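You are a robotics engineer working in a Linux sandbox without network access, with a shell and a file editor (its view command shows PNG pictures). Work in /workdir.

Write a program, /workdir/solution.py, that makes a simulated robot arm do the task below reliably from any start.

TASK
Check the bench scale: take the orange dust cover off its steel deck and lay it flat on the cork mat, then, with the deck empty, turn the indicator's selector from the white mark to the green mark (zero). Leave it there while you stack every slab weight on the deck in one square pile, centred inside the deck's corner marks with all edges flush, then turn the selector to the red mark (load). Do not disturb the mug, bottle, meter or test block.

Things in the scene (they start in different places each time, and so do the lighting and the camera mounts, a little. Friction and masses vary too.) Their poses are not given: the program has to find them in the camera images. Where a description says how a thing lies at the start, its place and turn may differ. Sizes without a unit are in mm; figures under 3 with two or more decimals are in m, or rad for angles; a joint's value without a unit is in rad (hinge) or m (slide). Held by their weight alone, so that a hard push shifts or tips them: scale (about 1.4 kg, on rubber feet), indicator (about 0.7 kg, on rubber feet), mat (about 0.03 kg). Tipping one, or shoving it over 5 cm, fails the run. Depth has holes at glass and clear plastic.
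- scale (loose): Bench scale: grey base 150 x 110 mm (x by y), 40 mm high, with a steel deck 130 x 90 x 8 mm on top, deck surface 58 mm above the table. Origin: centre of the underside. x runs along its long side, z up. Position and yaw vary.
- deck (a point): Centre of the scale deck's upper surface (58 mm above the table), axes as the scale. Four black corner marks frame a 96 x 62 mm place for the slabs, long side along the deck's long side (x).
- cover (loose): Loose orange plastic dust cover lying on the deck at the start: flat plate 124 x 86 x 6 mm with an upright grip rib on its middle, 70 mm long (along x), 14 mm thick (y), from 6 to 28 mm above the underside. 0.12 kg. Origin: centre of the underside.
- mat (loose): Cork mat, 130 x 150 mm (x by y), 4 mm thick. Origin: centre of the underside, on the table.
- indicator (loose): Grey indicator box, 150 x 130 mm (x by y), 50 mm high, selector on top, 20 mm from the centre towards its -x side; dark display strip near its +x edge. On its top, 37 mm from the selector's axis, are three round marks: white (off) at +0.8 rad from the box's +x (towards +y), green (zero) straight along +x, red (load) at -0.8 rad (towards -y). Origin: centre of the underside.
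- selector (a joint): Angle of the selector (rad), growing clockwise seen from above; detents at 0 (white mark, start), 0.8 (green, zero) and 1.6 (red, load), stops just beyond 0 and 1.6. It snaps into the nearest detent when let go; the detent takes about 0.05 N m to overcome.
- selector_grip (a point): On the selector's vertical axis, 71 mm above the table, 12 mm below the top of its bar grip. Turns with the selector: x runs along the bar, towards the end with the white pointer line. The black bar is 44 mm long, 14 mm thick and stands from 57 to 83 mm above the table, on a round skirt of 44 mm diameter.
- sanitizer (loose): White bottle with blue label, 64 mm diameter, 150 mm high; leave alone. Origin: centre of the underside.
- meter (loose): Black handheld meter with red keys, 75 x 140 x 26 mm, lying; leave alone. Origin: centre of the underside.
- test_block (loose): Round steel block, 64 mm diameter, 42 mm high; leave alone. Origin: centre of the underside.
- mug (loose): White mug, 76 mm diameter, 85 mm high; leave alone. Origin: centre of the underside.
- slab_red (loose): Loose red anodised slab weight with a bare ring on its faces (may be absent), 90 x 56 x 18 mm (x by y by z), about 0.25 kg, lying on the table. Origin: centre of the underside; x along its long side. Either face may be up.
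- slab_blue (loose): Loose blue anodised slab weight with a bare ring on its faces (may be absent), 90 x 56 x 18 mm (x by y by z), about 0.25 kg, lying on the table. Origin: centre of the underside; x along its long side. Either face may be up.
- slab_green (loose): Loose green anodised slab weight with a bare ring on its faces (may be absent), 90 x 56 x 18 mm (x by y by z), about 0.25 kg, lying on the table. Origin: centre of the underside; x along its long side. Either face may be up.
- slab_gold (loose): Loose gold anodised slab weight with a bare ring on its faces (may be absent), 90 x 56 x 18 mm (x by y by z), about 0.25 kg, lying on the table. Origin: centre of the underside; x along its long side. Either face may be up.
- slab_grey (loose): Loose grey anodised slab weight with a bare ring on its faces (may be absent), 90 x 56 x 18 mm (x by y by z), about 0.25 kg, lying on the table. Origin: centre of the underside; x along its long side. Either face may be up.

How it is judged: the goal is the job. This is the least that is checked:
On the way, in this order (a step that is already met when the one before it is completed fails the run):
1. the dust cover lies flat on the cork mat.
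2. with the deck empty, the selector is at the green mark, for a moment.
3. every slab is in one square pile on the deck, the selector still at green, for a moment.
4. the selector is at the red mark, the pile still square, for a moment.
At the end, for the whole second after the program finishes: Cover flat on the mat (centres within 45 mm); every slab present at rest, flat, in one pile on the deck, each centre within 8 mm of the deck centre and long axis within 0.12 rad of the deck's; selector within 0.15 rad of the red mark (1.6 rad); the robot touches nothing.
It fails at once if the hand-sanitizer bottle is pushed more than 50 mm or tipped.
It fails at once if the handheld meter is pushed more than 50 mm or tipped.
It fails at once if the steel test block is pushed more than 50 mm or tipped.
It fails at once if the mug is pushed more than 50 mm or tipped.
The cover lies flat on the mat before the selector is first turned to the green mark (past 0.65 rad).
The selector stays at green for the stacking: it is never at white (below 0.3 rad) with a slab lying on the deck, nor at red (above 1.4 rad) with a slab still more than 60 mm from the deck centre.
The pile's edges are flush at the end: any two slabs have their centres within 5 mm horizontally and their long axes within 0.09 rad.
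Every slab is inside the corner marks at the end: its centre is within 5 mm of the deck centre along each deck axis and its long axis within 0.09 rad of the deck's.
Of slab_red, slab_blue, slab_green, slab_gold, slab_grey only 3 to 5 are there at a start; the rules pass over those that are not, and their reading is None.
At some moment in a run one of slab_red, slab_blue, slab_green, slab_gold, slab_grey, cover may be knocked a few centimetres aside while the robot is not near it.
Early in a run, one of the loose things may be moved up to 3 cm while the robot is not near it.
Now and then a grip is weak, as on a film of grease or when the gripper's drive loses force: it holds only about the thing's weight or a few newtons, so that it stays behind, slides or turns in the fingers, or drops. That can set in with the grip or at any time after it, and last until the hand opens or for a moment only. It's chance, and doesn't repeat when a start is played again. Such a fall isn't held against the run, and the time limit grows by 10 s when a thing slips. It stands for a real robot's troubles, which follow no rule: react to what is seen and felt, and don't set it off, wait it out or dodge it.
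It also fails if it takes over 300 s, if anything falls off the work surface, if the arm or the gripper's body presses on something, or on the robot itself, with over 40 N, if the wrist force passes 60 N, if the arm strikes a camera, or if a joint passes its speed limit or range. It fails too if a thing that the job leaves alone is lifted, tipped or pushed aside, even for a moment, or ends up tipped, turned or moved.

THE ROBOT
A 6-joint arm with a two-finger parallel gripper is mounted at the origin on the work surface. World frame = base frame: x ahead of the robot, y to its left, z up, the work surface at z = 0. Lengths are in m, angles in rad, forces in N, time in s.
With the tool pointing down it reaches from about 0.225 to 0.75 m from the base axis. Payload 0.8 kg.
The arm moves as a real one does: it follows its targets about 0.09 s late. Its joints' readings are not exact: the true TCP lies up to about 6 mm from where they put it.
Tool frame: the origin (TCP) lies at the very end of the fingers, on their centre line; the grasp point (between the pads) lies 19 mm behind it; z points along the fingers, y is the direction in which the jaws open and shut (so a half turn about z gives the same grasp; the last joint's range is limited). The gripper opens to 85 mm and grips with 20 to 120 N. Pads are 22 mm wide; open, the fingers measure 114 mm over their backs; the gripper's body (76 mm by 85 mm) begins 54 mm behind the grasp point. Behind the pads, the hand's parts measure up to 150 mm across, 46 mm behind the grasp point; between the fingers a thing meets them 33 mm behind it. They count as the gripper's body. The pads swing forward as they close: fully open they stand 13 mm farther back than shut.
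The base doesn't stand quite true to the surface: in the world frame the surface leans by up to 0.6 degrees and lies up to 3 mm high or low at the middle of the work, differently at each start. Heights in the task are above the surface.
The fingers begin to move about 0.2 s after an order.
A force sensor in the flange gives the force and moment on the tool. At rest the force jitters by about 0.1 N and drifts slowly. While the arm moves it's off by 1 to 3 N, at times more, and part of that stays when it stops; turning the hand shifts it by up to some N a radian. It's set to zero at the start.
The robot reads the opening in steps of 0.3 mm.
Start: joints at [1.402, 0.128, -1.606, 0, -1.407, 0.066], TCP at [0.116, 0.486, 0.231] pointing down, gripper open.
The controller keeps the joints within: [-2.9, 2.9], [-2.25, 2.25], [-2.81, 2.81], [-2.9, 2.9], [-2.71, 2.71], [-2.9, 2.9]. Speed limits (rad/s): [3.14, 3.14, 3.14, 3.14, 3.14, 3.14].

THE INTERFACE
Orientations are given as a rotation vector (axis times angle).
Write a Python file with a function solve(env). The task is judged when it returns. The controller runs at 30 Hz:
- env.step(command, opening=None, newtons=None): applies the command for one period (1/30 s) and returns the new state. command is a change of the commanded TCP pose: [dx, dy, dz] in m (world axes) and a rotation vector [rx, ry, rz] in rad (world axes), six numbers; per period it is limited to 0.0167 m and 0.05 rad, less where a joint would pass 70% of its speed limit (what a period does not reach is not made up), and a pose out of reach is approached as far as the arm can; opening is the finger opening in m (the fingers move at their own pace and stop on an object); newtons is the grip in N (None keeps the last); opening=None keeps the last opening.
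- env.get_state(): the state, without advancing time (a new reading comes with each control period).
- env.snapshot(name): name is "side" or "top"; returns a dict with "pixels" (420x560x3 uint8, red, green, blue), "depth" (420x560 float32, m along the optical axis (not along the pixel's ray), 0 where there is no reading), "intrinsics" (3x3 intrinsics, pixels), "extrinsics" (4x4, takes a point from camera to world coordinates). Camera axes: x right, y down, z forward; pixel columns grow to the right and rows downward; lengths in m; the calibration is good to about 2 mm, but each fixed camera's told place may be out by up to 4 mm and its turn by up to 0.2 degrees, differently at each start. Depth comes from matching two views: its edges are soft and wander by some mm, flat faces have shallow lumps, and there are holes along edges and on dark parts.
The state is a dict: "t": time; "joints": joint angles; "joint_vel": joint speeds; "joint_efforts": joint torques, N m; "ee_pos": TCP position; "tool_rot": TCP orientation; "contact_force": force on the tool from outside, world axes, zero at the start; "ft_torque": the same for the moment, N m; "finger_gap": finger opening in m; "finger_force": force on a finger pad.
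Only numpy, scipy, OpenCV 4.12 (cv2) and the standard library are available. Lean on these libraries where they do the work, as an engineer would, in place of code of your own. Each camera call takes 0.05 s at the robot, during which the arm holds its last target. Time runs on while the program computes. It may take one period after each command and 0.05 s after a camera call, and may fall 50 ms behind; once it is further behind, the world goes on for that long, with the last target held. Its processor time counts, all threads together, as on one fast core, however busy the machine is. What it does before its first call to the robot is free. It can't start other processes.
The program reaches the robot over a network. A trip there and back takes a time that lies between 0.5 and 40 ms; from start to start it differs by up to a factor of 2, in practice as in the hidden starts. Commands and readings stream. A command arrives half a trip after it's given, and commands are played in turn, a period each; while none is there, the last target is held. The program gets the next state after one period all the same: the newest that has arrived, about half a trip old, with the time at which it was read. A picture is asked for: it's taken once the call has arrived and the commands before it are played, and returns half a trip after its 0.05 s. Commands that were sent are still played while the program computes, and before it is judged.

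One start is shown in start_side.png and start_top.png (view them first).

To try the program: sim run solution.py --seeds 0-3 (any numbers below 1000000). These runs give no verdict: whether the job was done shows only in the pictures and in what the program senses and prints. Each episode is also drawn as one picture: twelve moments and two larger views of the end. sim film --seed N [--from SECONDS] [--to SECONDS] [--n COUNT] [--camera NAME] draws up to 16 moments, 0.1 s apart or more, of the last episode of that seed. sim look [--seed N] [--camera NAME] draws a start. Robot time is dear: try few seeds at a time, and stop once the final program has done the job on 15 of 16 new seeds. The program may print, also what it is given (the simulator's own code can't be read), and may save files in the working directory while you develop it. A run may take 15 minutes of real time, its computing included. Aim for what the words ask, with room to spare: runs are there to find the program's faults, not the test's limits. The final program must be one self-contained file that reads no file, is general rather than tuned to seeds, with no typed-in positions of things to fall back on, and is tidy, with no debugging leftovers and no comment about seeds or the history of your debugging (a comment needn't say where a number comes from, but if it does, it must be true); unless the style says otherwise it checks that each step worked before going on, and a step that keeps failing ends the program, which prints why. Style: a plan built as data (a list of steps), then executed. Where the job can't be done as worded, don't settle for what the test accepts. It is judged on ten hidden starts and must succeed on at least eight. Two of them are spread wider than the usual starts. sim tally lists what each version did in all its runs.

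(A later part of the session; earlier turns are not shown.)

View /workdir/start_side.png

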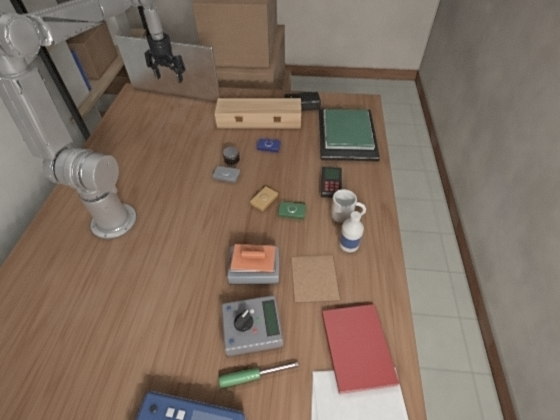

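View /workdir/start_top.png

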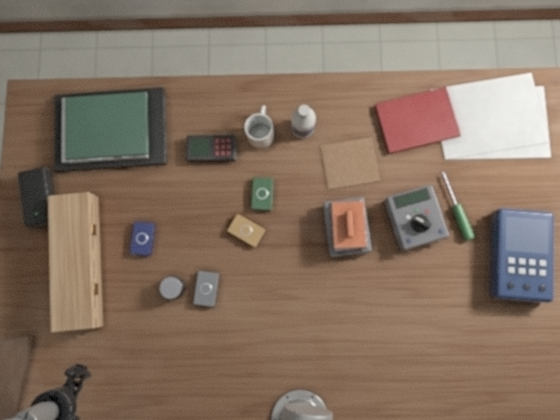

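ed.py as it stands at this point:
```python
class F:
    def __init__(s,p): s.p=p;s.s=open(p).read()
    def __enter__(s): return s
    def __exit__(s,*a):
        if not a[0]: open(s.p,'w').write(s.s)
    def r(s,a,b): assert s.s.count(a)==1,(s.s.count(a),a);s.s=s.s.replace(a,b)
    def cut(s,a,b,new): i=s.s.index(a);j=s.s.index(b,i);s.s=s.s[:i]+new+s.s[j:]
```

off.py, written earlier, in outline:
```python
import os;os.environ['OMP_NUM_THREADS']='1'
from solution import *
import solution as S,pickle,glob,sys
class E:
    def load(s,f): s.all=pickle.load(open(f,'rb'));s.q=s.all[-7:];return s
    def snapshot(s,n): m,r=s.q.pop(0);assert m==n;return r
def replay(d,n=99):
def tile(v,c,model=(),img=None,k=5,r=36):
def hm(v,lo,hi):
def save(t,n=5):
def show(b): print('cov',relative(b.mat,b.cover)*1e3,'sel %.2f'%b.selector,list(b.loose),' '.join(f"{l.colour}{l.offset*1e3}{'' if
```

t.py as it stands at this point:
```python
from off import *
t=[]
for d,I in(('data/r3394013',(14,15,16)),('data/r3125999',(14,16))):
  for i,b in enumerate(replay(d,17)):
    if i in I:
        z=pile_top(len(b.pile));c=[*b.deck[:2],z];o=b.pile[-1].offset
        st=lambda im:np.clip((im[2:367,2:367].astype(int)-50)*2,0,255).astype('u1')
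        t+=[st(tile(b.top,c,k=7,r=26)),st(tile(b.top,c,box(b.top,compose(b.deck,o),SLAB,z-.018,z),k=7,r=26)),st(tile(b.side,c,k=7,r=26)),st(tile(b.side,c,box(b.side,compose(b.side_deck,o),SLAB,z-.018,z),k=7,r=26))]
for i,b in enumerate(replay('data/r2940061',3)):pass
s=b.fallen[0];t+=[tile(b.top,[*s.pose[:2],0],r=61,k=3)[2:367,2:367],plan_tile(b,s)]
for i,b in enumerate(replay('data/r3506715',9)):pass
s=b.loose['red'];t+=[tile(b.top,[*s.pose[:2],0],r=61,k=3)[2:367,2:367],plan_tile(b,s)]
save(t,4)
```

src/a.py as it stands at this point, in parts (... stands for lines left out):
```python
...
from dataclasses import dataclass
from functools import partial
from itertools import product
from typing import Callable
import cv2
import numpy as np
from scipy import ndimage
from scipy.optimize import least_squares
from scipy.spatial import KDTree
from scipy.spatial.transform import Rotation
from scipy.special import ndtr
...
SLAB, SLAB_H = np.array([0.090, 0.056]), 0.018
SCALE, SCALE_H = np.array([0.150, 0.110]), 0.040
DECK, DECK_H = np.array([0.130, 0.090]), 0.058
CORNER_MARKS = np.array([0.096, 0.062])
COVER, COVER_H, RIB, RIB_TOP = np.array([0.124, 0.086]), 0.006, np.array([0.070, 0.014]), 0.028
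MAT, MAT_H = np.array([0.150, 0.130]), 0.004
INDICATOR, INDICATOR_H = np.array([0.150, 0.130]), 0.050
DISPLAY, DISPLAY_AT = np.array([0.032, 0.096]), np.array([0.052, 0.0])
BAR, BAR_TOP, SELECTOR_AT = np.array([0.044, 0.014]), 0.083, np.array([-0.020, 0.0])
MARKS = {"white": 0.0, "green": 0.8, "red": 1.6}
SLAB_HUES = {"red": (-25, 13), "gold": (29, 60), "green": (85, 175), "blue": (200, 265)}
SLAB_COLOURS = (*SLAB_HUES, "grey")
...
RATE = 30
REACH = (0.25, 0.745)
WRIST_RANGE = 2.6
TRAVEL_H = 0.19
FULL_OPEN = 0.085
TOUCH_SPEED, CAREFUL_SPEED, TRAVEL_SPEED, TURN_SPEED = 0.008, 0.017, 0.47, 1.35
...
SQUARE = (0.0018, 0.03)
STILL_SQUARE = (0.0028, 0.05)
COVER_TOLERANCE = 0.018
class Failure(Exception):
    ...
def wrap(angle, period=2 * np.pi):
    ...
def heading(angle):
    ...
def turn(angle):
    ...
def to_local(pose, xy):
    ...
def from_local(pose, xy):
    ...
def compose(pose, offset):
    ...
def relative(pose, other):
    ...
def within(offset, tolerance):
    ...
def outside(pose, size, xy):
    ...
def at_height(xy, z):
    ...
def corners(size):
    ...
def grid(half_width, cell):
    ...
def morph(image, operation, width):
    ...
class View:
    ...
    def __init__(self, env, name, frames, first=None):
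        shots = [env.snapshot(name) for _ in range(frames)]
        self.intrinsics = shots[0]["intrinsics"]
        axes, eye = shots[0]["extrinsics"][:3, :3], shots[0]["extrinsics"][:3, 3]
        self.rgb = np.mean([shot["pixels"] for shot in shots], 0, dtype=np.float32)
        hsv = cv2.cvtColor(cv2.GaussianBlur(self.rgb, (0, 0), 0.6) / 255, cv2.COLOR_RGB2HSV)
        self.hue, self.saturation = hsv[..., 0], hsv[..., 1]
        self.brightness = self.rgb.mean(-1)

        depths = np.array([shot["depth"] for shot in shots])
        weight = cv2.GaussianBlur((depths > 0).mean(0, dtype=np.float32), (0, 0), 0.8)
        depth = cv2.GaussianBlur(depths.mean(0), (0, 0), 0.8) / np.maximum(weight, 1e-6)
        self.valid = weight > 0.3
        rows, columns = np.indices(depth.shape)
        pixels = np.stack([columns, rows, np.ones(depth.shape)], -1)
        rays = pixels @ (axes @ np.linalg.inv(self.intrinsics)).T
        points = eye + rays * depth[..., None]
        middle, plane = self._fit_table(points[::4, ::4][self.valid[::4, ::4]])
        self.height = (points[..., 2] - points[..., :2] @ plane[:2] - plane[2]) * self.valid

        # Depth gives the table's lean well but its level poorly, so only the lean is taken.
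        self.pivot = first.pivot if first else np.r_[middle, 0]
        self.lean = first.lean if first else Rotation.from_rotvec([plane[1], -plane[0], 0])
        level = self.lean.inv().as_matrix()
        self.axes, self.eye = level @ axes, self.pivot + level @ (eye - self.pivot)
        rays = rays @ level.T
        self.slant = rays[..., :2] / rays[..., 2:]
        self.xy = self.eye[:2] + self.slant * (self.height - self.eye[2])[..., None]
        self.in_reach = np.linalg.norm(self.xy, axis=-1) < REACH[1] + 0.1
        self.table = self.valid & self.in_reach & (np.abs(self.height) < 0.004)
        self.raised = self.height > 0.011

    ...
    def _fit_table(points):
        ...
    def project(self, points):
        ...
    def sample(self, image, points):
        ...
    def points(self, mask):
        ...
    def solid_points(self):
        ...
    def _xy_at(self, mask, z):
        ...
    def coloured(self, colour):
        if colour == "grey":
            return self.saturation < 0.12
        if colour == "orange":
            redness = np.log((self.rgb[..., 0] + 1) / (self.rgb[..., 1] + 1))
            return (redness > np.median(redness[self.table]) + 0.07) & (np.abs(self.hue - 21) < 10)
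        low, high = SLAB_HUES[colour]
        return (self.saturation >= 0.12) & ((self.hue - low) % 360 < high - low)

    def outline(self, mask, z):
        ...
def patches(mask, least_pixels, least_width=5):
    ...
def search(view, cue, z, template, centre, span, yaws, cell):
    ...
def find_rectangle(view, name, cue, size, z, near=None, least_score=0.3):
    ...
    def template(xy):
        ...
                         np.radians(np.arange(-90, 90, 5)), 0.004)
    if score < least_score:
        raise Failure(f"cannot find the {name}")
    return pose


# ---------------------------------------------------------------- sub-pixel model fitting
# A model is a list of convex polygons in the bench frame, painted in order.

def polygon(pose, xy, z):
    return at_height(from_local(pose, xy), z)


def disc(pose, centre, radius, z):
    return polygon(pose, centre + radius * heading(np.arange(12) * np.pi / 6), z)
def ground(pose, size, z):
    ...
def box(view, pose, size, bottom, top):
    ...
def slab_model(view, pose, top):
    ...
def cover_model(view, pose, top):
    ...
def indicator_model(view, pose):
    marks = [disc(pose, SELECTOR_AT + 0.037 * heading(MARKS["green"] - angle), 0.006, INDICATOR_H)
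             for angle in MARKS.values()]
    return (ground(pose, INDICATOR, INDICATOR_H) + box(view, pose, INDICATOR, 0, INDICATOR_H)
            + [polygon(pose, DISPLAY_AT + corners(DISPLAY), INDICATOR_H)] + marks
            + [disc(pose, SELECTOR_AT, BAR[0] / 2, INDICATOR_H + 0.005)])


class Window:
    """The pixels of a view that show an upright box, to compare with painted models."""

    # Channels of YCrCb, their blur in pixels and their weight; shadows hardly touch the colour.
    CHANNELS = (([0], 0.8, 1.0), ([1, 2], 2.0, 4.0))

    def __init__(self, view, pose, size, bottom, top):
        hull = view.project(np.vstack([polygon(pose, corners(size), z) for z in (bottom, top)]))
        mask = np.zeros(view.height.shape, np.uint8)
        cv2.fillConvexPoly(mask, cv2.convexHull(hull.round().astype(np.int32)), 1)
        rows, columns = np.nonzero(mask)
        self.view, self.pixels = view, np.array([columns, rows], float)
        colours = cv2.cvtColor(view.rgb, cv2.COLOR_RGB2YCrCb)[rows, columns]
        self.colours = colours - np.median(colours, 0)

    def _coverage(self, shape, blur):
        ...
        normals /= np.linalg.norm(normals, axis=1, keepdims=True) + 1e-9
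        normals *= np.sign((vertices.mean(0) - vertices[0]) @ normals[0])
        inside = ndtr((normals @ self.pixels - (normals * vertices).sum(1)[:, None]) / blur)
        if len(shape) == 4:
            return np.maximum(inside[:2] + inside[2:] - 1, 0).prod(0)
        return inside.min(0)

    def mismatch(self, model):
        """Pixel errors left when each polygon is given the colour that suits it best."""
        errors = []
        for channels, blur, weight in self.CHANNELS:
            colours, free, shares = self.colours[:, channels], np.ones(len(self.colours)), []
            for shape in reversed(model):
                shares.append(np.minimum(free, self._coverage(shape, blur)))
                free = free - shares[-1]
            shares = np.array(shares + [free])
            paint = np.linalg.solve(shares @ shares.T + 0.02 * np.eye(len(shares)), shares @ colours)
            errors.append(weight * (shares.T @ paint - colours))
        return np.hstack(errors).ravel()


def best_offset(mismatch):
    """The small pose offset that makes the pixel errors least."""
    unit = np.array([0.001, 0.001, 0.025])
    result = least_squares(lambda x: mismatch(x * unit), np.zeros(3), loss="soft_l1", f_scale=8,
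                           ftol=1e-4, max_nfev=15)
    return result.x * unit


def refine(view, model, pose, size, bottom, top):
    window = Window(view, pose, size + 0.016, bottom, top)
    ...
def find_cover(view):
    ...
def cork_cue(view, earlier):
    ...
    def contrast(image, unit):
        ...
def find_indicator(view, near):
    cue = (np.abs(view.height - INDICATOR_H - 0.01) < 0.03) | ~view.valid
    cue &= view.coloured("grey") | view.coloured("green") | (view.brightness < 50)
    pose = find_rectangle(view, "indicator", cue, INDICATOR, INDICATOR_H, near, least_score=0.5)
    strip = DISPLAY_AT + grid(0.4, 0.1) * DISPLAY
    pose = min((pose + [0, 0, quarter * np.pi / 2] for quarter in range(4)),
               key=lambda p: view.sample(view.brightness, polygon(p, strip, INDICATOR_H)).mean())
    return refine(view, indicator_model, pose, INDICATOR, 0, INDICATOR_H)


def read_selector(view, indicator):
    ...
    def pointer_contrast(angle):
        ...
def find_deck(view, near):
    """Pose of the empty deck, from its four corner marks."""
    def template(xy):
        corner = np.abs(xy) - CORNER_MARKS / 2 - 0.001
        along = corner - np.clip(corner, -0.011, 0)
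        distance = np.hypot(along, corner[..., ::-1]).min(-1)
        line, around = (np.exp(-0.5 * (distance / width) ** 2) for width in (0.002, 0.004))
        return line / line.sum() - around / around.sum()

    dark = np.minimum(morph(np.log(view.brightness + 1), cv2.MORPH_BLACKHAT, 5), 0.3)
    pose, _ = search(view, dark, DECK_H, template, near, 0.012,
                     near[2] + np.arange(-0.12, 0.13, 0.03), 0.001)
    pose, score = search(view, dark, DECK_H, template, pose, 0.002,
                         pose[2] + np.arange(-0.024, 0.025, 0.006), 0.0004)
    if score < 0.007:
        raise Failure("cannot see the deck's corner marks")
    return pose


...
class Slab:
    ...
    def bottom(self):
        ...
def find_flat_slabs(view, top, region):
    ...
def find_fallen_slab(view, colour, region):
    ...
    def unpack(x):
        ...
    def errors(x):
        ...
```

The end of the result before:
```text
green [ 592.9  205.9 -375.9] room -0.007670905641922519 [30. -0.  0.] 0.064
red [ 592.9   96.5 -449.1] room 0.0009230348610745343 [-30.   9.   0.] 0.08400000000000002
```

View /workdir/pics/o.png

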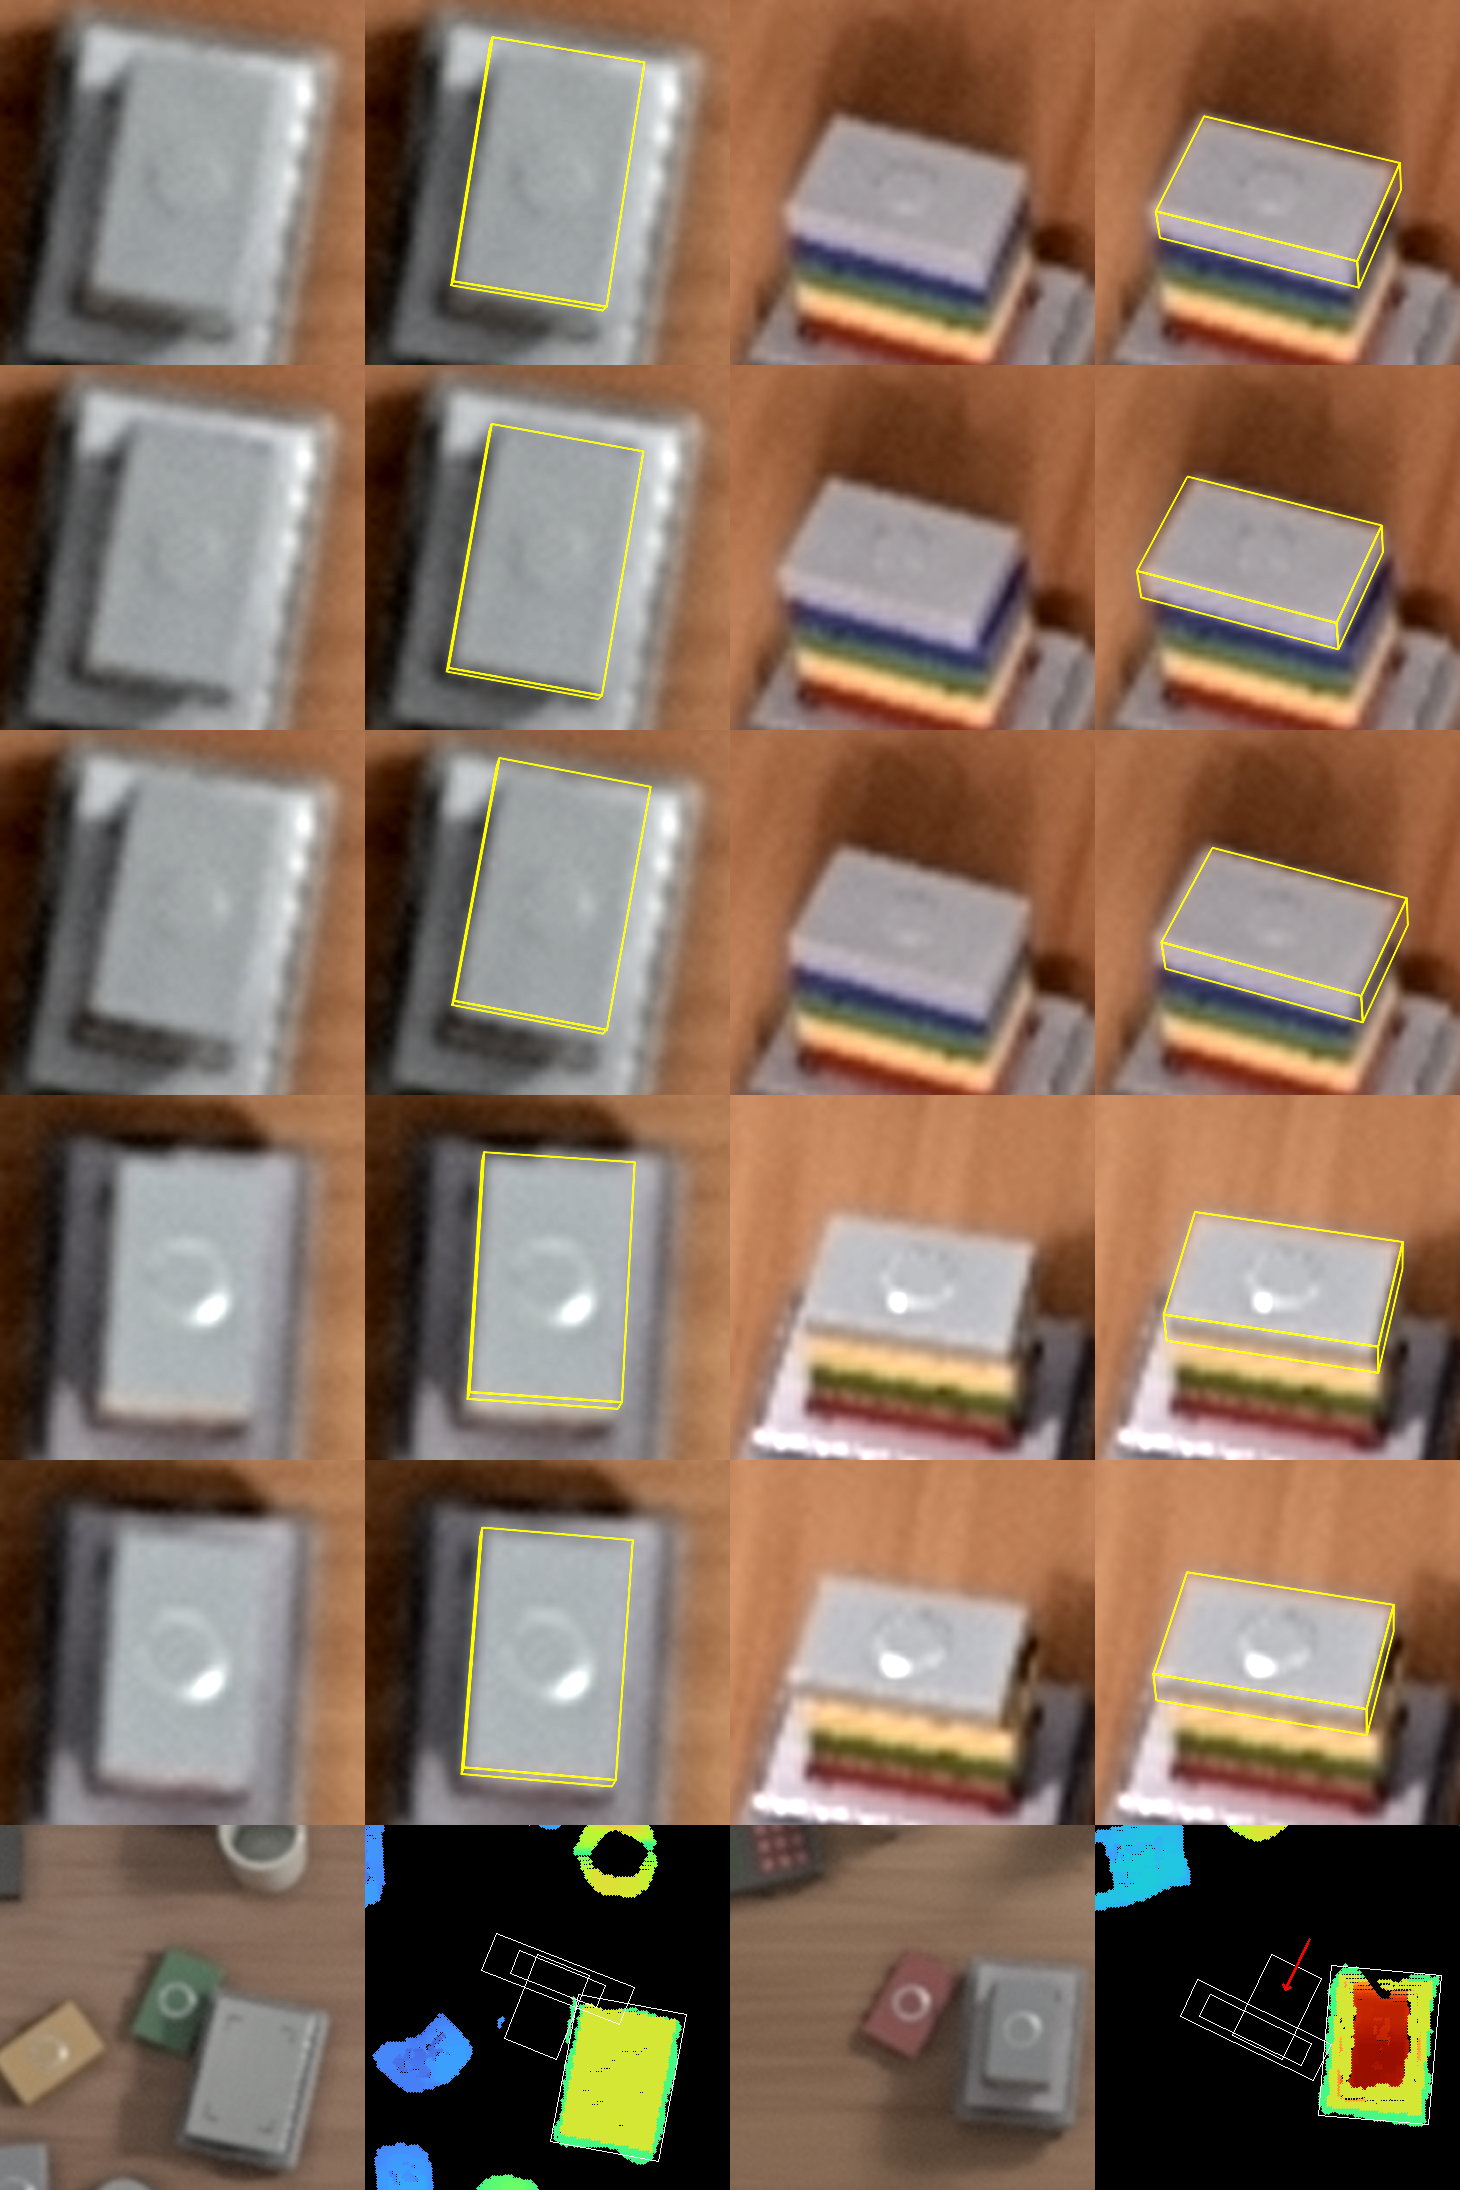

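```bash
cd /workdir; python3 - <<'E'
from ed import F
with F('src/a.py') as f:
    f.r("def __init__(self, view, pose, size, bottom, top):","def __init__(self, view, pose, size, bottom, top, backdrop=None):")
    f.r('''to compare with painted models."""''','''to compare with painted models.
    The backdrop is an earlier view of what lies behind the box."""''')
    f.r('''        self.colours = colours - np.median(colours, 0)
''','''        self.colours = colours - np.median(colours, 0)
        self.backdrop = backdrop and cv2.cvtColor(backdrop.rgb, cv2.COLOR_RGB2YCrCb)[rows, columns]
''')
    f.cut("    def mismatch","def best_offset",'''    def mismatch(self, model):
        """Pixel errors left when each polygon is given the colour that suits it best."""
        errors = []
        for channels, blur, weight in self.CHANNELS:
            free, shares = np.ones(len(self.colours)), []
            for shape in reversed(model):
                shares.append(np.minimum(free, self._coverage(shape, blur)))
                free = free - shares[-1]
            for channel in channels:
                colours, basis = self.colours[:, channel], shares + [free]
                if self.backdrop is not None:
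                    basis.append(sum(shares[-GROUND_PARTS:]) * self.backdrop[:, channel])
                basis = np.array(basis)
                paint = np.linalg.solve(basis @ basis.T + RIDGE * np.eye(len(basis)), basis @ colours)
                errors.append(weight * (paint @ basis - colours))
        return np.concatenate(errors)


''')
    f.r("painted in order.\n","painted in order; it starts with the\n# parts of the ground.\n\nGROUND_PARTS = 8\nRIDGE = 0.02\n\n")
E
sh mk; cat > cases.py <<'E'
from off import *
from multiprocessing import Pool
import copy
def slim(v):
    v=copy.copy(v)
    for k in('hue','saturation','brightness','valid','slant','xy','in_reach','table','raised'):delattr(v,k)
    v.height=v.height>0;return v
def run(d):
    C=[]
    for i,b in enumerate(replay(d)):
        if b.deck_empty: bg=(slim(b.top),slim(b.side));last=None
        elif b.pile:
            k=(len(b.pile),b.pile[-1].offset)
            if last and last[0]==k[0] and np.hypot(*(last[1]-k[1])[:2])<.001: continue
            last=k;C.append((d,i,[(l.colour,l.offset) for l in b.pile],[(slim(b.top),b.deck,bg[0]),(slim(b.side),b.side_deck,bg[1])]))
    return C
if __name__=='__main__': pickle.dump(sum(Pool(4).map(run,sys.argv[1:] or sorted(glob.glob('data/r*'))),[]),open('/tmp/cases','wb'))
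E
python3 cases.py; cat > t.py <<'E'
from off import *
from multiprocessing import Pool
C=pickle.load(open('/tmp/cases','rb'))
def fit(pile,sights):
    g=pile[-1][1];z=pile_top(len(pile))
    for _ in range(2):
        W=[(Window(v,compose(d,g),SLAB+.018,z-.022,z,bg),d,sum([box(v,compose(d,o),SLAB,pile_top(k),pile_top(k+1)) for k,(_,o) in enumerate(pile[:-1])],[])) for v,d,bg in sights]
        def f(x):
            r=[]
            for w,d,low in W:
                m=slab_model(w.view,compose(d,compose(g,x)),z);r.append(w.mismatch(m[:8]+low+m[8:]))
            return np.concatenate(r)
        g=compose(g,best_offset(f))
    return g*1e3
def run(k):
    d,i,p,s=C[k];return f"{d[5:]} {i:2} {len(p)} {p[-1][0]:6}"+' | '.join('%5.1f %5.1f %4.0f'%tuple(x) for x in(p[-1][1]*1e3,fit(p,s[:1]),fit(p,s[1:]),fit(p,s)))
print('\n'.join(Pool(4).map(run,range(len(C)))))
E
python3 t.py
```

```text
r3105399  3 1 gold    3.6   3.5   41 |   3.4   3.5   41 |   5.8   2.7   46 |   4.6   3.5   43
r3105399 12 1 gold    4.6   3.8   22 |   4.3   3.8   22 |   6.8   2.9   24 |   5.5   3.7   23
r3119507  4 1 gold    1.6  -0.2   -2 |   1.7  -0.2   -3 |  -1.9  16.3   -7 |   0.1   0.9    5
r3119507  5 2 red     1.1   0.7  -11 |   1.3   0.5  -10 |  -2.5  13.6   -8 |  -0.4   1.5   -8
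r3119507  7 3 blue    1.6   0.2  -10 |   1.7   0.2  -10 |  -1.4  13.0   -2 |  -1.3   5.1  -15
r3119507  8 3 blue    0.5  -0.2   -1 |   0.6  -0.2   -2 |  -2.5  12.8   10 |  -1.5   2.4   -3
r3119507  9 4 grey    0.3  -0.1   13 |   0.3   0.2    9 |  -3.4  12.0    0 |  -2.7   1.2    8
r3125999  4 1 red     1.6   2.8   -9 |   1.7   2.8  -10 |   4.1   1.9   -2 |   2.8   2.4   -7
r3125999  6 1 red     0.4   0.1   -1 |   0.4   0.1   -1 |   2.7  -0.5    0 |   1.5  -0.2   -1
r3125999  8 2 green   0.4   0.3   -3 |   0.5   0.3    1 |   2.7  -2.3    5 |   1.5  -0.7    2
r3125999 12 3 gold    0.2   0.3   -3 |   0.2   0.4   -1 |   2.5   0.2   -7 |   1.1   0.1   -2
r3125999 14 4 grey    1.8  -0.6    8 |  -0.4   0.4    7 |   2.2  -1.2   -6 |   1.7  -1.1   -2
r3125999 16 4 grey   -2.7   0.6   -9 |  -3.3   0.3   -9 |  -0.7  -0.6  -21 |  -1.3  -0.6  -17
r3126194  4 1 gold    1.6   1.9  -13 |   1.6   1.9  -13 |   4.6   1.8  -12 |   3.0   1.9  -13
r3126194  7 2 red    -0.4   1.0   -3 |  -0.2   1.1   -1 |   2.8   0.8    4 |   0.7   0.9    0
r3126194  9 3 blue    2.4   0.4   -2 |   2.1   0.3    1 |   3.8  -0.8   11 |   2.9  -0.2    4
r3126194 10 3 blue    0.1  -0.2   -3 |   0.1  -0.1    2 |   1.8  -1.3   13 |   0.8  -0.5    5
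r3126194 11 4 green  -0.2   0.1    3 |  -0.5   0.2    5 |   2.4  -0.2   17 |   0.5   0.0   10
r3154309  3 1 red     0.3   1.3   -6 |   0.4   1.3   -6 |   0.7  -0.1  -22 |   0.5   1.0  -10
r3154309  4 2 green   4.0   0.0   -4 |   3.7  -0.1   -0 |   4.5  -2.6    8 |   3.9  -0.6    7
r3154309  5 2 green   1.4  -0.5   -2 |   1.2  -0.5   -5 |   1.6  -3.0    3 |   1.3  -1.1    4
r3154309  6 3 blue    1.0  -0.3   -3 |   0.9  -0.3   -3 |   1.4  -2.8  -14 |   1.0  -0.6   -5
r3154309  7 4 gold    1.2  -0.1   -4 |   1.2  -0.1   -4 |   1.5  -1.4   -9 |   1.3  -0.2   -4
r3154309  8 5 grey    3.3  -1.4  -10 |   3.1  -1.2    1 |   4.2  -1.4  -11 |   3.6  -1.4   -7
r3154309  9 5 grey    1.0  -0.9  -12 |   0.2  -0.3  -10 |   1.3  -0.7    5 |   0.7  -0.6    1
r3394013  4 1 red     1.1   1.5   -2 |   1.0   1.5   -3 |   2.4   1.8   -2 |   1.4   1.6   -3
r3394013  5 1 red     0.8   0.2   -2 |   0.7   0.3   -3 |   2.1   0.8    5 |   1.0   0.3   -2
r3394013  7 2 gold   -0.1  -0.1   -1 |  -0.3   0.1    0 |   1.8   0.4    5 |   0.4   0.1    1
r3394013  9 3 green  -0.1   0.2    3 |  -0.0   0.3    3 |   1.0   1.0    2 |   0.3   0.4    2
r3394013 11 4 blue   -0.1   0.5    5 |   0.1   0.4    3 |   1.9  -0.5   10 |   0.5   0.3    5
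r3394013 14 5 grey    3.7   1.0   21 |  -1.5   1.2   13 |   2.0   0.5   -1 |   0.0   0.9    9
r3394013 15 5 grey   -4.6   0.6    6 |  -5.0   1.3    9 |  -2.5   0.2   -9 |  -3.2   0.6   -1
r3394013 16 5 grey    6.8   0.2   -4 |   0.1   1.0    5 |   3.3   0.1  -10 |   1.2   0.8   -0
r3394013 17 5 grey   -5.7   0.8   11 |  -6.0   1.1   11 |  -4.1   0.4   -3 |  -5.2   0.6    2
r3394013 18 5 grey    5.9   0.3   -0 |  -0.0   0.8    6 |   3.1   0.1   -7 |   1.1   0.4   -1
r3394013 19 5 grey   -5.3   0.7   11 |  -5.6   1.4   12 |  -3.1   0.3   -3 |  -4.1   0.6    2
r3394013 20 5 grey    6.8   0.4   -1 |   0.4   1.1    6 |   3.6   0.4  -10 |   1.4   0.9    0
r3506715  5 1 gold    1.8   0.9   -6 |   1.7   1.0   -6 |   3.1  -0.9    1 |   2.4   0.8   -3
r3506715  6 1 gold    0.2   0.1    1 |   0.2   0.2    1 |   1.5  -1.7    5 |   0.9   0.0    2
r3506715  8 2 grey    0.9  -0.3    5 |   0.8  -0.6   -3 |   1.8  -0.1    1 |   1.3  -0.3   -1
r3506715 11 3 red     1.1   0.6  -12 |   1.3   0.8  -12 |   1.7   0.5  -11 |   1.4   0.8  -12
```

```bash
cd /workdir; cat > t2.py <<'E'
from off import *
C=pickle.load(open('/tmp/cases','rb'));seen=set();t=[]
for d,i,p,s in C:
    if d in seen: continue
    seen.add(d)
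    for v,deck,bg in s:
        g=-grid(.08,.0004);im=bg.sample(bg.rgb.mean(-1),polygon(deck,g,DECK_H));m=np.median(im[150:250,150:250])
        im=cv2.cvtColor(np.clip(170+(im/m-1)*400,0,255).astype('u1'),cv2.COLOR_GRAY2BGR)
        for sz in(DECK,CORNER_MARKS+.002):
            c=(200-corners(sz)[:,::-1]/.0004)
            for a,b in zip(c,np.roll(c,1,0)):
                for u in np.linspace(0,1,40): x,y=(a+(b-a)*u).round().astype(int);im[y,x]=(0,0,255)
        t.append(im[:,50:350])
save(t,6)
E
python3 t2.py
```

View /workdir/pics/o.png

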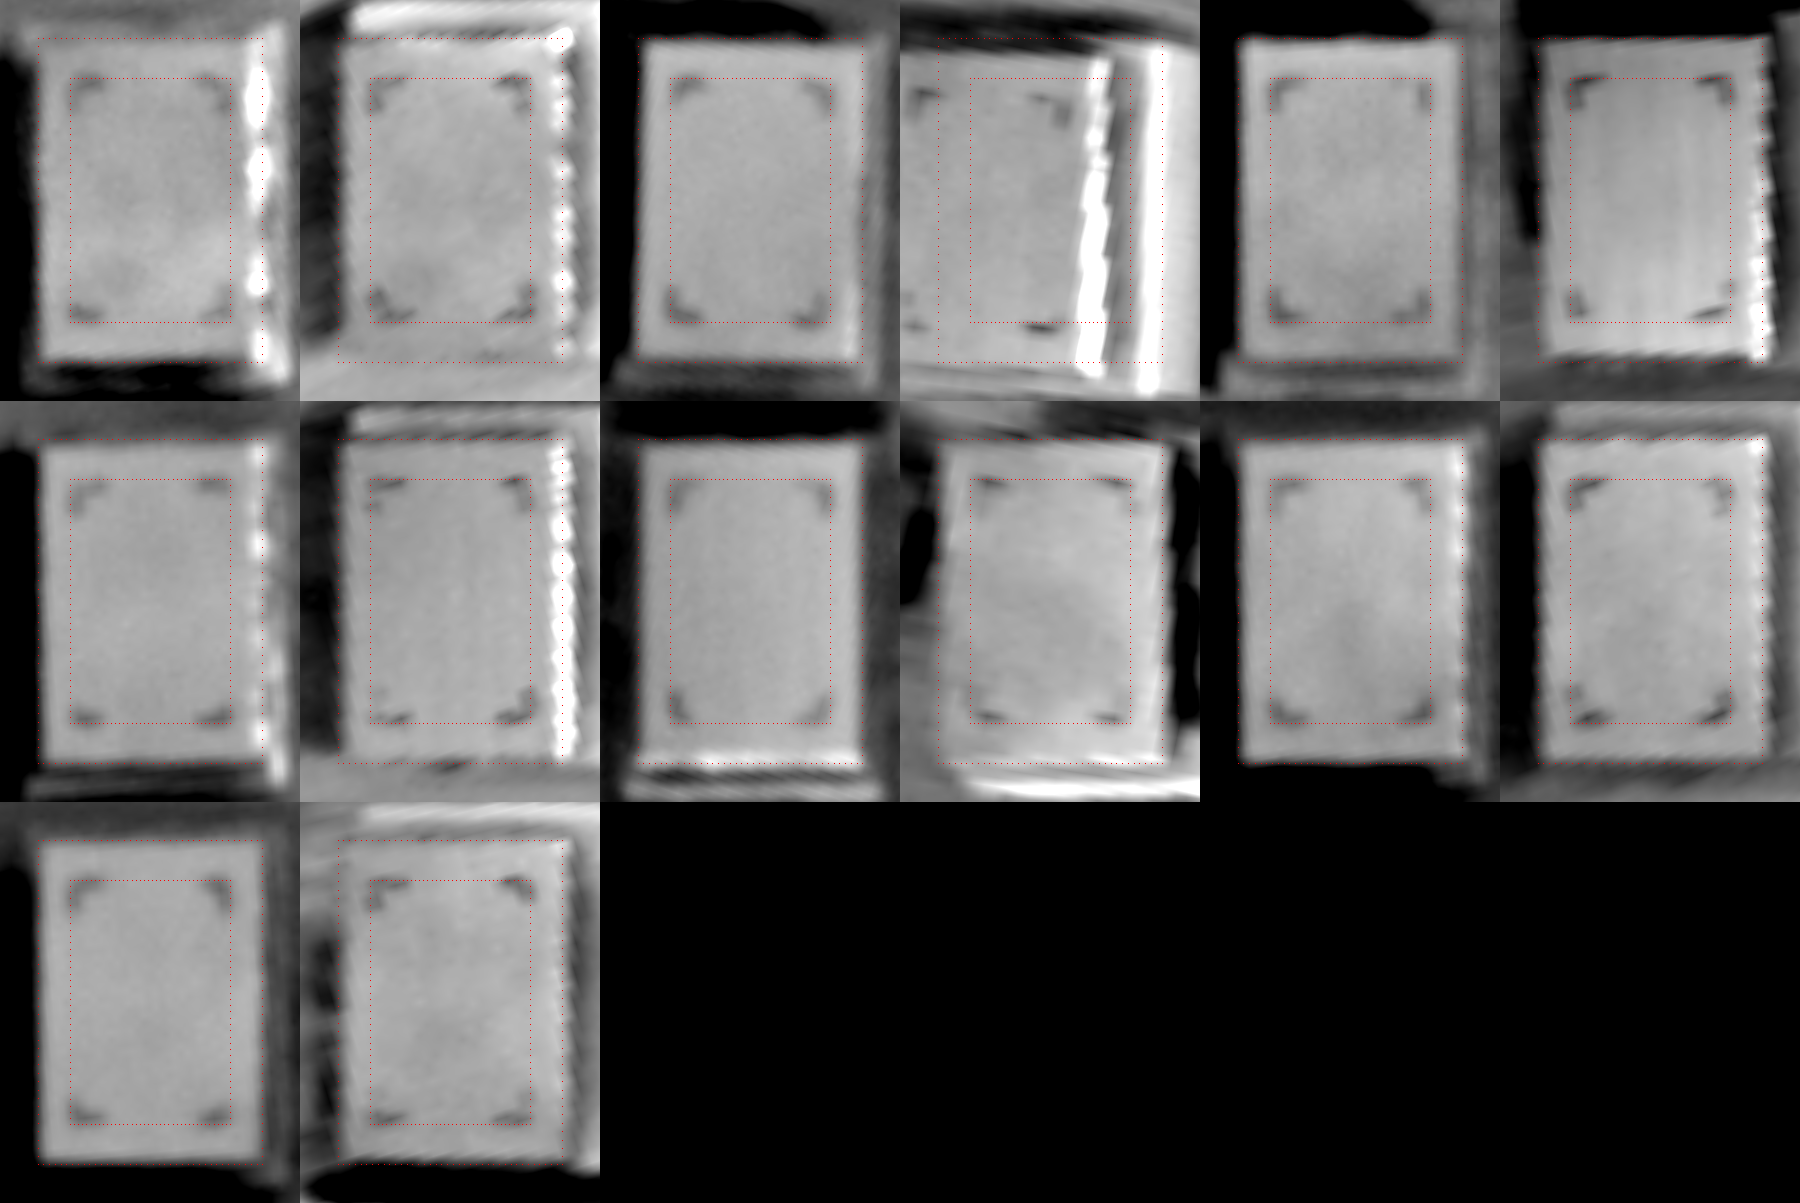

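```bash
cd /workdir; python3 - <<'E'
from ed import F
with F('src/a.py') as f:
    f.cut("        corner = np.abs(xy) - CORNER","    dark = ",'''        corner = np.abs(xy) - CORNER_MARKS / 2
        frame = np.exp(-0.5 * (corner.max(-1) / 0.002) ** 2)
        marks = frame * ndtr((corner.min(-1) + 0.012) / 0.002)
        gaps = frame * (corner.min(-1) < -0.02)
        return marks / marks.sum() - gaps / gaps.sum()

''')
    f.r("cv2.MORPH_BLACKHAT, 5), 0.3)","cv2.MORPH_BLACKHAT, 5), 0.15)")
    f.r("near, 0.012,\n                     near[2] + np.arange(-0.12, 0.13, 0.03), 0.001)","near, 0.014,\n                     near[2] + np.arange(-0.15, 0.16, 0.03), 0.001)")
    f.r("0.006), 0.0004)","0.006), 0.0005)")
    f.r("score < 0.007","score < 0.015")
E
sh mk; python3 cases.py; python3 t2.py; cat >> t.py <<'E'
S.SLAB=SLAB-.002;print()
print('\n'.join(Pool(4).map(run,range(len(C)))))
E
python3 t.py; cat > t3.py <<'E'
from off import *
_s=S.search
def se(*a):
    r=_s(*a)
    if a[-1]<.001: print('%.3f'%r[1],end=' ')
    return r
S.search=se
for d in sorted(glob.glob('data/r*')):
    for b in replay(d,3):
        if b.deck is not None: print(relative(b.deck,b.side_deck)*1e3,relative(b.deck,b.scale)*1e3,relative(b.side_deck,find_rectangle(b.side, "deck", b.side.height > DECK_H - 0.008, DECK, DECK_H, b.deck))*1e3)
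E
python3 t3.py
```

```text
r3105399  3 1 gold    3.7   3.6   32 |   3.5   3.6   32 |   5.7   3.2   37 |   4.6   3.6   34
r3105399 12 1 gold    4.7   3.9   13 |   4.4   3.9   13 |   6.6   3.4   15 |   5.5   3.8   14
r3119507  4 1 gold    2.2  -0.3   34 |   2.2  -0.3   33 |   3.4  -2.3   42 |   3.0  -0.7   35
r3119507  5 2 red     1.7   0.5   25 |   1.8   0.4   26 |   3.2  -0.5   19 |   2.5   0.1   27
r3119507  7 3 blue    2.2   0.1   26 |   2.3   0.0   26 |   3.4  -2.2   30 |   2.9  -0.5   28
r3119507  8 3 blue    1.1  -0.4   35 |   1.2  -0.4   34 |   2.3  -2.6   55 |   1.8  -0.8   39
r3119507  9 4 grey    0.9  -0.2   49 |   0.9  -0.0   45 |   1.5  -1.9   29 |   1.5  -1.1   37
r3125999  4 1 red     1.6   2.2   -3 |   1.6   2.2   -4 |   3.1   1.6    4 |   2.3   1.9   -1
r3125999  6 1 red     0.3  -0.5    5 |   0.4  -0.6    5 |   1.8  -0.8    6 |   1.0  -0.7    5
r3125999  8 2 green   0.4  -0.3    3 |   0.4  -0.3    7 |   1.7  -2.3    9 |   1.1  -1.1    9
r3125999 12 3 gold    0.2  -0.3    3 |   0.2  -0.2    5 |   1.6  -0.2    1 |   0.8  -0.4    3
r3125999 14 4 grey    1.7  -1.2   14 |  -0.4  -0.2   13 |   1.4  -1.6   -1 |   1.0  -1.4    2
r3125999 16 4 grey   -2.7  -0.0   -3 |  -3.3  -0.3   -3 |  -1.8  -0.8  -15 |  -2.1  -0.9  -10
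r3126194  4 1 gold    2.2   2.1  -19 |   2.2   2.1  -19 |   4.7   1.8  -18 |   3.3   2.0  -19
r3126194  7 2 red     0.2   1.2   -9 |   0.4   1.2   -7 |   2.9   0.9   -2 |   1.2   1.1   -6
r3126194  9 3 blue    3.0   0.5   -8 |   2.7   0.4   -5 |   3.9  -0.8    5 |   3.3  -0.1   -1
r3126194 10 3 blue    0.7  -0.0   -9 |   0.7   0.0   -4 |   2.0  -1.2    6 |   1.2  -0.3   -1
r3126194 11 4 green   0.4   0.3   -3 |   0.1   0.4   -1 |   2.5  -0.2   12 |   0.9   0.2    4
r3154309  3 1 red     0.7   1.1   -3 |   0.8   1.1   -3 |   0.7   0.4  -18 |   0.7   1.0   -6
r3154309  4 2 green   4.4  -0.1   -1 |   4.1  -0.2    3 |   4.4  -1.9   14 |   4.2  -0.6   10
r3154309  5 2 green   1.8  -0.6    1 |   1.6  -0.6   -2 |   1.4  -2.3   10 |   1.5  -1.1    6
r3154309  6 3 blue    1.4  -0.4    0 |   1.3  -0.4   -0 |   1.3  -2.2  -10 |   1.2  -0.6   -3
r3154309  7 4 gold    1.6  -0.2   -1 |   1.6  -0.2   -1 |   1.6  -0.8   -5 |   1.6  -0.3   -2
r3154309  8 5 grey    3.7  -1.5   -7 |   3.5  -1.3    4 |   4.2  -0.9  -11 |   3.8  -1.0   -3
r3154309  9 5 grey    1.4  -1.0   -9 |   0.6  -0.4   -7 |   1.3  -0.2    9 |   0.9  -0.2    4
r3394013  4 1 red     1.5   2.0   -2 |   1.4   2.1   -3 |   2.8   1.9   -2 |   1.7   2.0   -3
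r3394013  5 1 red     1.1   0.8   -2 |   1.1   0.8   -3 |   2.5   0.9    5 |   1.4   0.8   -2
r3394013  7 2 gold    0.2   0.5   -1 |   0.0   0.6    0 |   2.1   0.4    5 |   0.8   0.5    1
r3394013  9 3 green   0.2   0.8    3 |   0.3   0.8    3 |   1.3   1.0    2 |   0.6   0.9    2
r3394013 11 4 blue    0.3   1.1    5 |   0.4   0.9    3 |   2.3  -0.4   10 |   0.8   0.8    4
r3394013 14 5 grey    4.0   1.6   21 |  -1.2   1.7   13 |   2.2   0.5   -1 |   0.3   1.1    9
r3394013 15 5 grey   -4.3   1.1    6 |  -4.7   1.9    9 |  -2.1   0.2  -10 |  -2.9   0.7   -1
r3394013 16 5 grey    7.2   0.8   -4 |   0.4   1.6    5 |   3.7   0.2   -9 |   1.6   0.8   -3
r3394013 17 5 grey   -5.4   1.4   11 |  -5.7   1.6   11 |  -3.9   0.5   -3 |  -4.7   0.8   -0
r3394013 18 5 grey    6.2   0.8   -0 |   0.3   1.3    6 |   3.4   0.2   -7 |   1.5   0.8   -1
r3394013 19 5 grey   -4.9   1.3   11 |  -5.3   2.0   12 |  -2.6   0.4   -2 |  -3.8   0.7    1
r3394013 20 5 grey    7.1   1.0   -1 |   0.7   1.6    6 |   3.9   0.5  -10 |   1.8   0.9   -2
r3506715  5 1 gold    1.9   0.9   -3 |   1.8   0.9   -3 |   2.7  -1.1    4 |   2.2   0.7   -0
r3506715  6 1 gold    0.3   0.1    4 |   0.3   0.1    4 |   1.1  -1.9    8 |   0.7  -0.1    5
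r3506715  8 2 grey    1.0  -0.3    8 |   0.9  -0.6   -0 |   1.5  -0.4    5 |   1.1  -0.5    2
r3506715 11 3 red     1.2   0.5   -9 |   1.4   0.7   -9 |   1.3   0.3   -8 |   1.4   0.7   -9

r3105399  3 1 gold    3.7   3.6   32 |   4.3   3.9   32 |   5.1   3.9   41 |   4.7   3.9   35
r3105399 12 1 gold    4.7   3.9   13 |   5.2   4.2   13 |   5.9   4.1   18 |   5.5   4.2   15
r3119507  4 1 gold    2.2  -0.3   34 |   2.9  -0.9   35 |   3.5  -1.7   38 |   3.3  -1.0   36
r3119507  5 2 red     1.7   0.5   25 |   1.9   0.3   27 |   3.2  -0.3   21 |   2.6   0.0   25
r3119507  7 3 blue    2.2   0.1   26 |   2.5  -0.2   28 |   3.6  -1.6   31 |   3.1  -0.7   27
r3119507  8 3 blue    1.1  -0.4   35 |   1.3  -0.6   37 |   2.4  -2.0   55 |   1.9  -1.0   41
r3119507  9 4 grey    0.9  -0.2   49 |   0.3   0.5   43 |   2.1  -1.6   47 |   2.0  -0.9   45
r3125999  4 1 red     1.6   2.2   -3 |   2.0   1.9   -4 |   2.7   1.3    4 |   2.3   1.6   -1
r3125999  6 1 red     0.3  -0.5    5 |   0.7  -0.9    5 |   1.5  -1.2    3 |   1.0  -1.0    5
r3125999  8 2 green   0.4  -0.3    3 |   0.5  -0.4    7 |   1.7  -1.8    8 |   1.1  -1.0   10
r3125999 12 3 gold    0.2  -0.3    3 |   0.5  -0.3    3 |   1.8   0.3   -4 |   0.8  -0.3    2
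r3125999 14 4 grey    1.7  -1.2   14 |  -0.1  -0.6    6 |   1.7  -1.0   -4 |   1.0  -0.9    5
r3125999 16 4 grey   -2.7  -0.0   -3 |  -3.8   0.3   -4 |  -1.2  -0.3  -16 |  -2.0  -0.5   -8
r3126194  4 1 gold    2.2   2.1  -19 |   2.6   1.7  -17 |   4.1   2.4  -20 |   3.2   1.8  -18
r3126194  7 2 red     0.2   1.2   -9 |   0.6   1.0   -7 |   2.7   1.0   -2 |   1.2   1.0   -6
r3126194  9 3 blue    3.0   0.5   -8 |   3.0   0.1   -6 |   4.0  -0.4    5 |   3.4  -0.2   -2
r3126194 10 3 blue    0.7  -0.0   -9 |   0.9  -0.3   -7 |   1.8  -0.8    6 |   1.3  -0.4   -2
r3126194 11 4 green   0.4   0.3   -3 |   0.2   0.2   -2 |   2.2   0.0   14 |   0.9   0.0    3
r3154309  3 1 red     0.7   1.1   -3 |   0.9   1.1   -3 |   0.7  -0.1  -14 |   0.8   0.9   -6
r3154309  4 2 green   4.4  -0.1   -1 |   4.0  -0.3    5 |   4.1  -2.2   12 |   3.9  -0.8   10
r3154309  5 2 green   1.8  -0.6    1 |   1.3  -0.8   -2 |   1.2  -2.6    7 |   1.3  -1.2    3
r3154309  6 3 blue    1.4  -0.4    0 |   1.2  -0.4   -1 |   1.3  -2.2  -15 |   1.2  -0.6   -4
r3154309  7 4 gold    1.6  -0.2   -1 |   1.7  -0.2   -0 |   1.8  -1.0   -9 |   1.8  -0.2   -2
r3154309  8 5 grey    3.7  -1.5   -7 |   4.4  -1.1   11 |   4.0  -1.4   -9 |   4.1  -1.3   -4
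r3154309  9 5 grey    1.4  -1.0   -9 |   0.6  -0.3    2 |   1.2  -0.7    9 |   1.1  -0.5    6
r3394013  4 1 red     1.5   2.0   -2 |   1.7   1.9   -4 |   2.4   1.8   -5 |   1.8   1.8   -4
r3394013  5 1 red     1.1   0.8   -2 |   1.4   0.5   -3 |   2.1   0.8    2 |   1.6   0.6   -3
r3394013  7 2 gold    0.2   0.5   -1 |   0.2   0.5   -1 |   1.5   0.9    5 |   0.7   0.7    0
r3394013  9 3 green   0.2   0.8    3 |   0.5   0.6    5 |   1.1   1.2    2 |   0.7   0.8    2
r3394013 11 4 blue    0.3   1.1    5 |   0.6   0.9    3 |   1.8   0.1    8 |   0.9   0.8    4
r3394013 14 5 grey    4.0   1.6   21 |  -2.2   2.6   11 |   0.9   1.1   -2 |  -0.5   1.5    6
r3394013 15 5 grey   -4.3   1.1    6 |  -6.0   2.8   13 |  -3.1   0.6  -15 |  -4.0   1.0   -8
r3394013 16 5 grey    7.2   0.8   -4 |  -0.4   1.8   -3 |   2.9   0.7  -13 |   0.6   1.3   -7
r3394013 17 5 grey   -5.4   1.4   11 |  -6.7   2.7   14 |  -4.6   0.6   -7 |  -5.3   1.1   -7
r3394013 18 5 grey    6.2   0.8   -0 |  -0.6   1.8   -1 |   2.5   0.7  -10 |   0.6   1.0   -3
r3394013 19 5 grey   -4.9   1.3   11 |  -6.6   2.7   14 |  -3.7   0.6   -8 |  -4.8   1.3   -2
r3394013 20 5 grey    7.1   1.0   -1 |  -0.2   1.8   -1 |   3.2   1.0  -12 |   0.8   1.4   -5
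r3506715  5 1 gold    1.9   0.9   -3 |   1.9   1.1   -2 |   2.1   0.1   -2 |   2.0   1.0   -2
r3506715  6 1 gold    0.3   0.1    4 |   0.7   0.3    3 |   0.5  -0.9    1 |   0.6   0.2    3
r3506715  8 2 grey    1.0  -0.3    8 |   0.4  -0.7    2 |   1.2   0.1    2 |   0.9  -0.2    1
r3506715 11 3 red     1.2   0.5   -9 |   1.6   0.7  -10 |   1.3   0.3   -7 |   1.5   0.7  -10
0.063 0.055 [-1.7  1.2  0. ] [-2.4 -0.9  7.6] [  3.2  -9.1 -79.6]
0.064 0.050 [-1.7  1.2  0. ] [-2.4 -0.9  7.6] [  3.2  -9.1 -79.6]
0.052 0.068 [-0.3 -0.6  0. ] [ -1.4   1.2 -58.6] [ 2.6 -7.  28.6]
0.049 0.074 [-0.3 -0.6  0. ] [ -0.9   1.3 -58.6] [ 6.5 -5.9 28.6]
0.064 0.055 [ 0.3 -3.8  0. ] [ -3.2   0.  -64.6] [ 0.9 -5.1 22.6]
0.065 0.053 [ 0.3 -3.8  0. ] [ -3.3  -0.5 -61.6] [-0.3 -8.9 25.6]
0.066 0.074 [ 0.6 -1.5  0. ] [-1.6  0.9  0. ] [ 0.1 -6.5  0. ]
0.065 0.073 [ 0.6 -1.   0. ] [-1.6  0.9  3. ] [ 4.1 -6.7  3. ]
0.053 0.064 [-0.9  4.4  0. ] [-0.1  1.5 -3. ] [ 4.9 -4.1 -3. ]
0.055 0.065 [-0.9  4.4  0. ] [-0.1  1.5 -6. ] [ 5.2 -8.1 -6. ]
0.058 0.056 [ 1.2 -9.3  0. ] [-1.9  0.6 37.6] [  2.7  -4.6 -49.6]
0.058 0.059 [ 1.2 -9.3  0. ] [-1.9  0.6 37.6] [  1.5  -8.4 -49.6]
0.069 0.081 [-1.5 -3.3  0. ] [  0.8   1.1 -15. ] [  2.8  -4.6 -15. ]
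0.068 0.080 [-1.6 -2.8  0. ] [  0.7   1.6 -15. ] [  2.8  -5.1 -15. ]
0.070 0.069 [1.3 7.7 0. ] [-0.2  2.5  6. ] [ 2.7 -7.3  6. ]
0.071 0.070 [1.9 7.2 0. ] [0.3 2.5 3. ] [ 2.1 -6.8  3. ]
```

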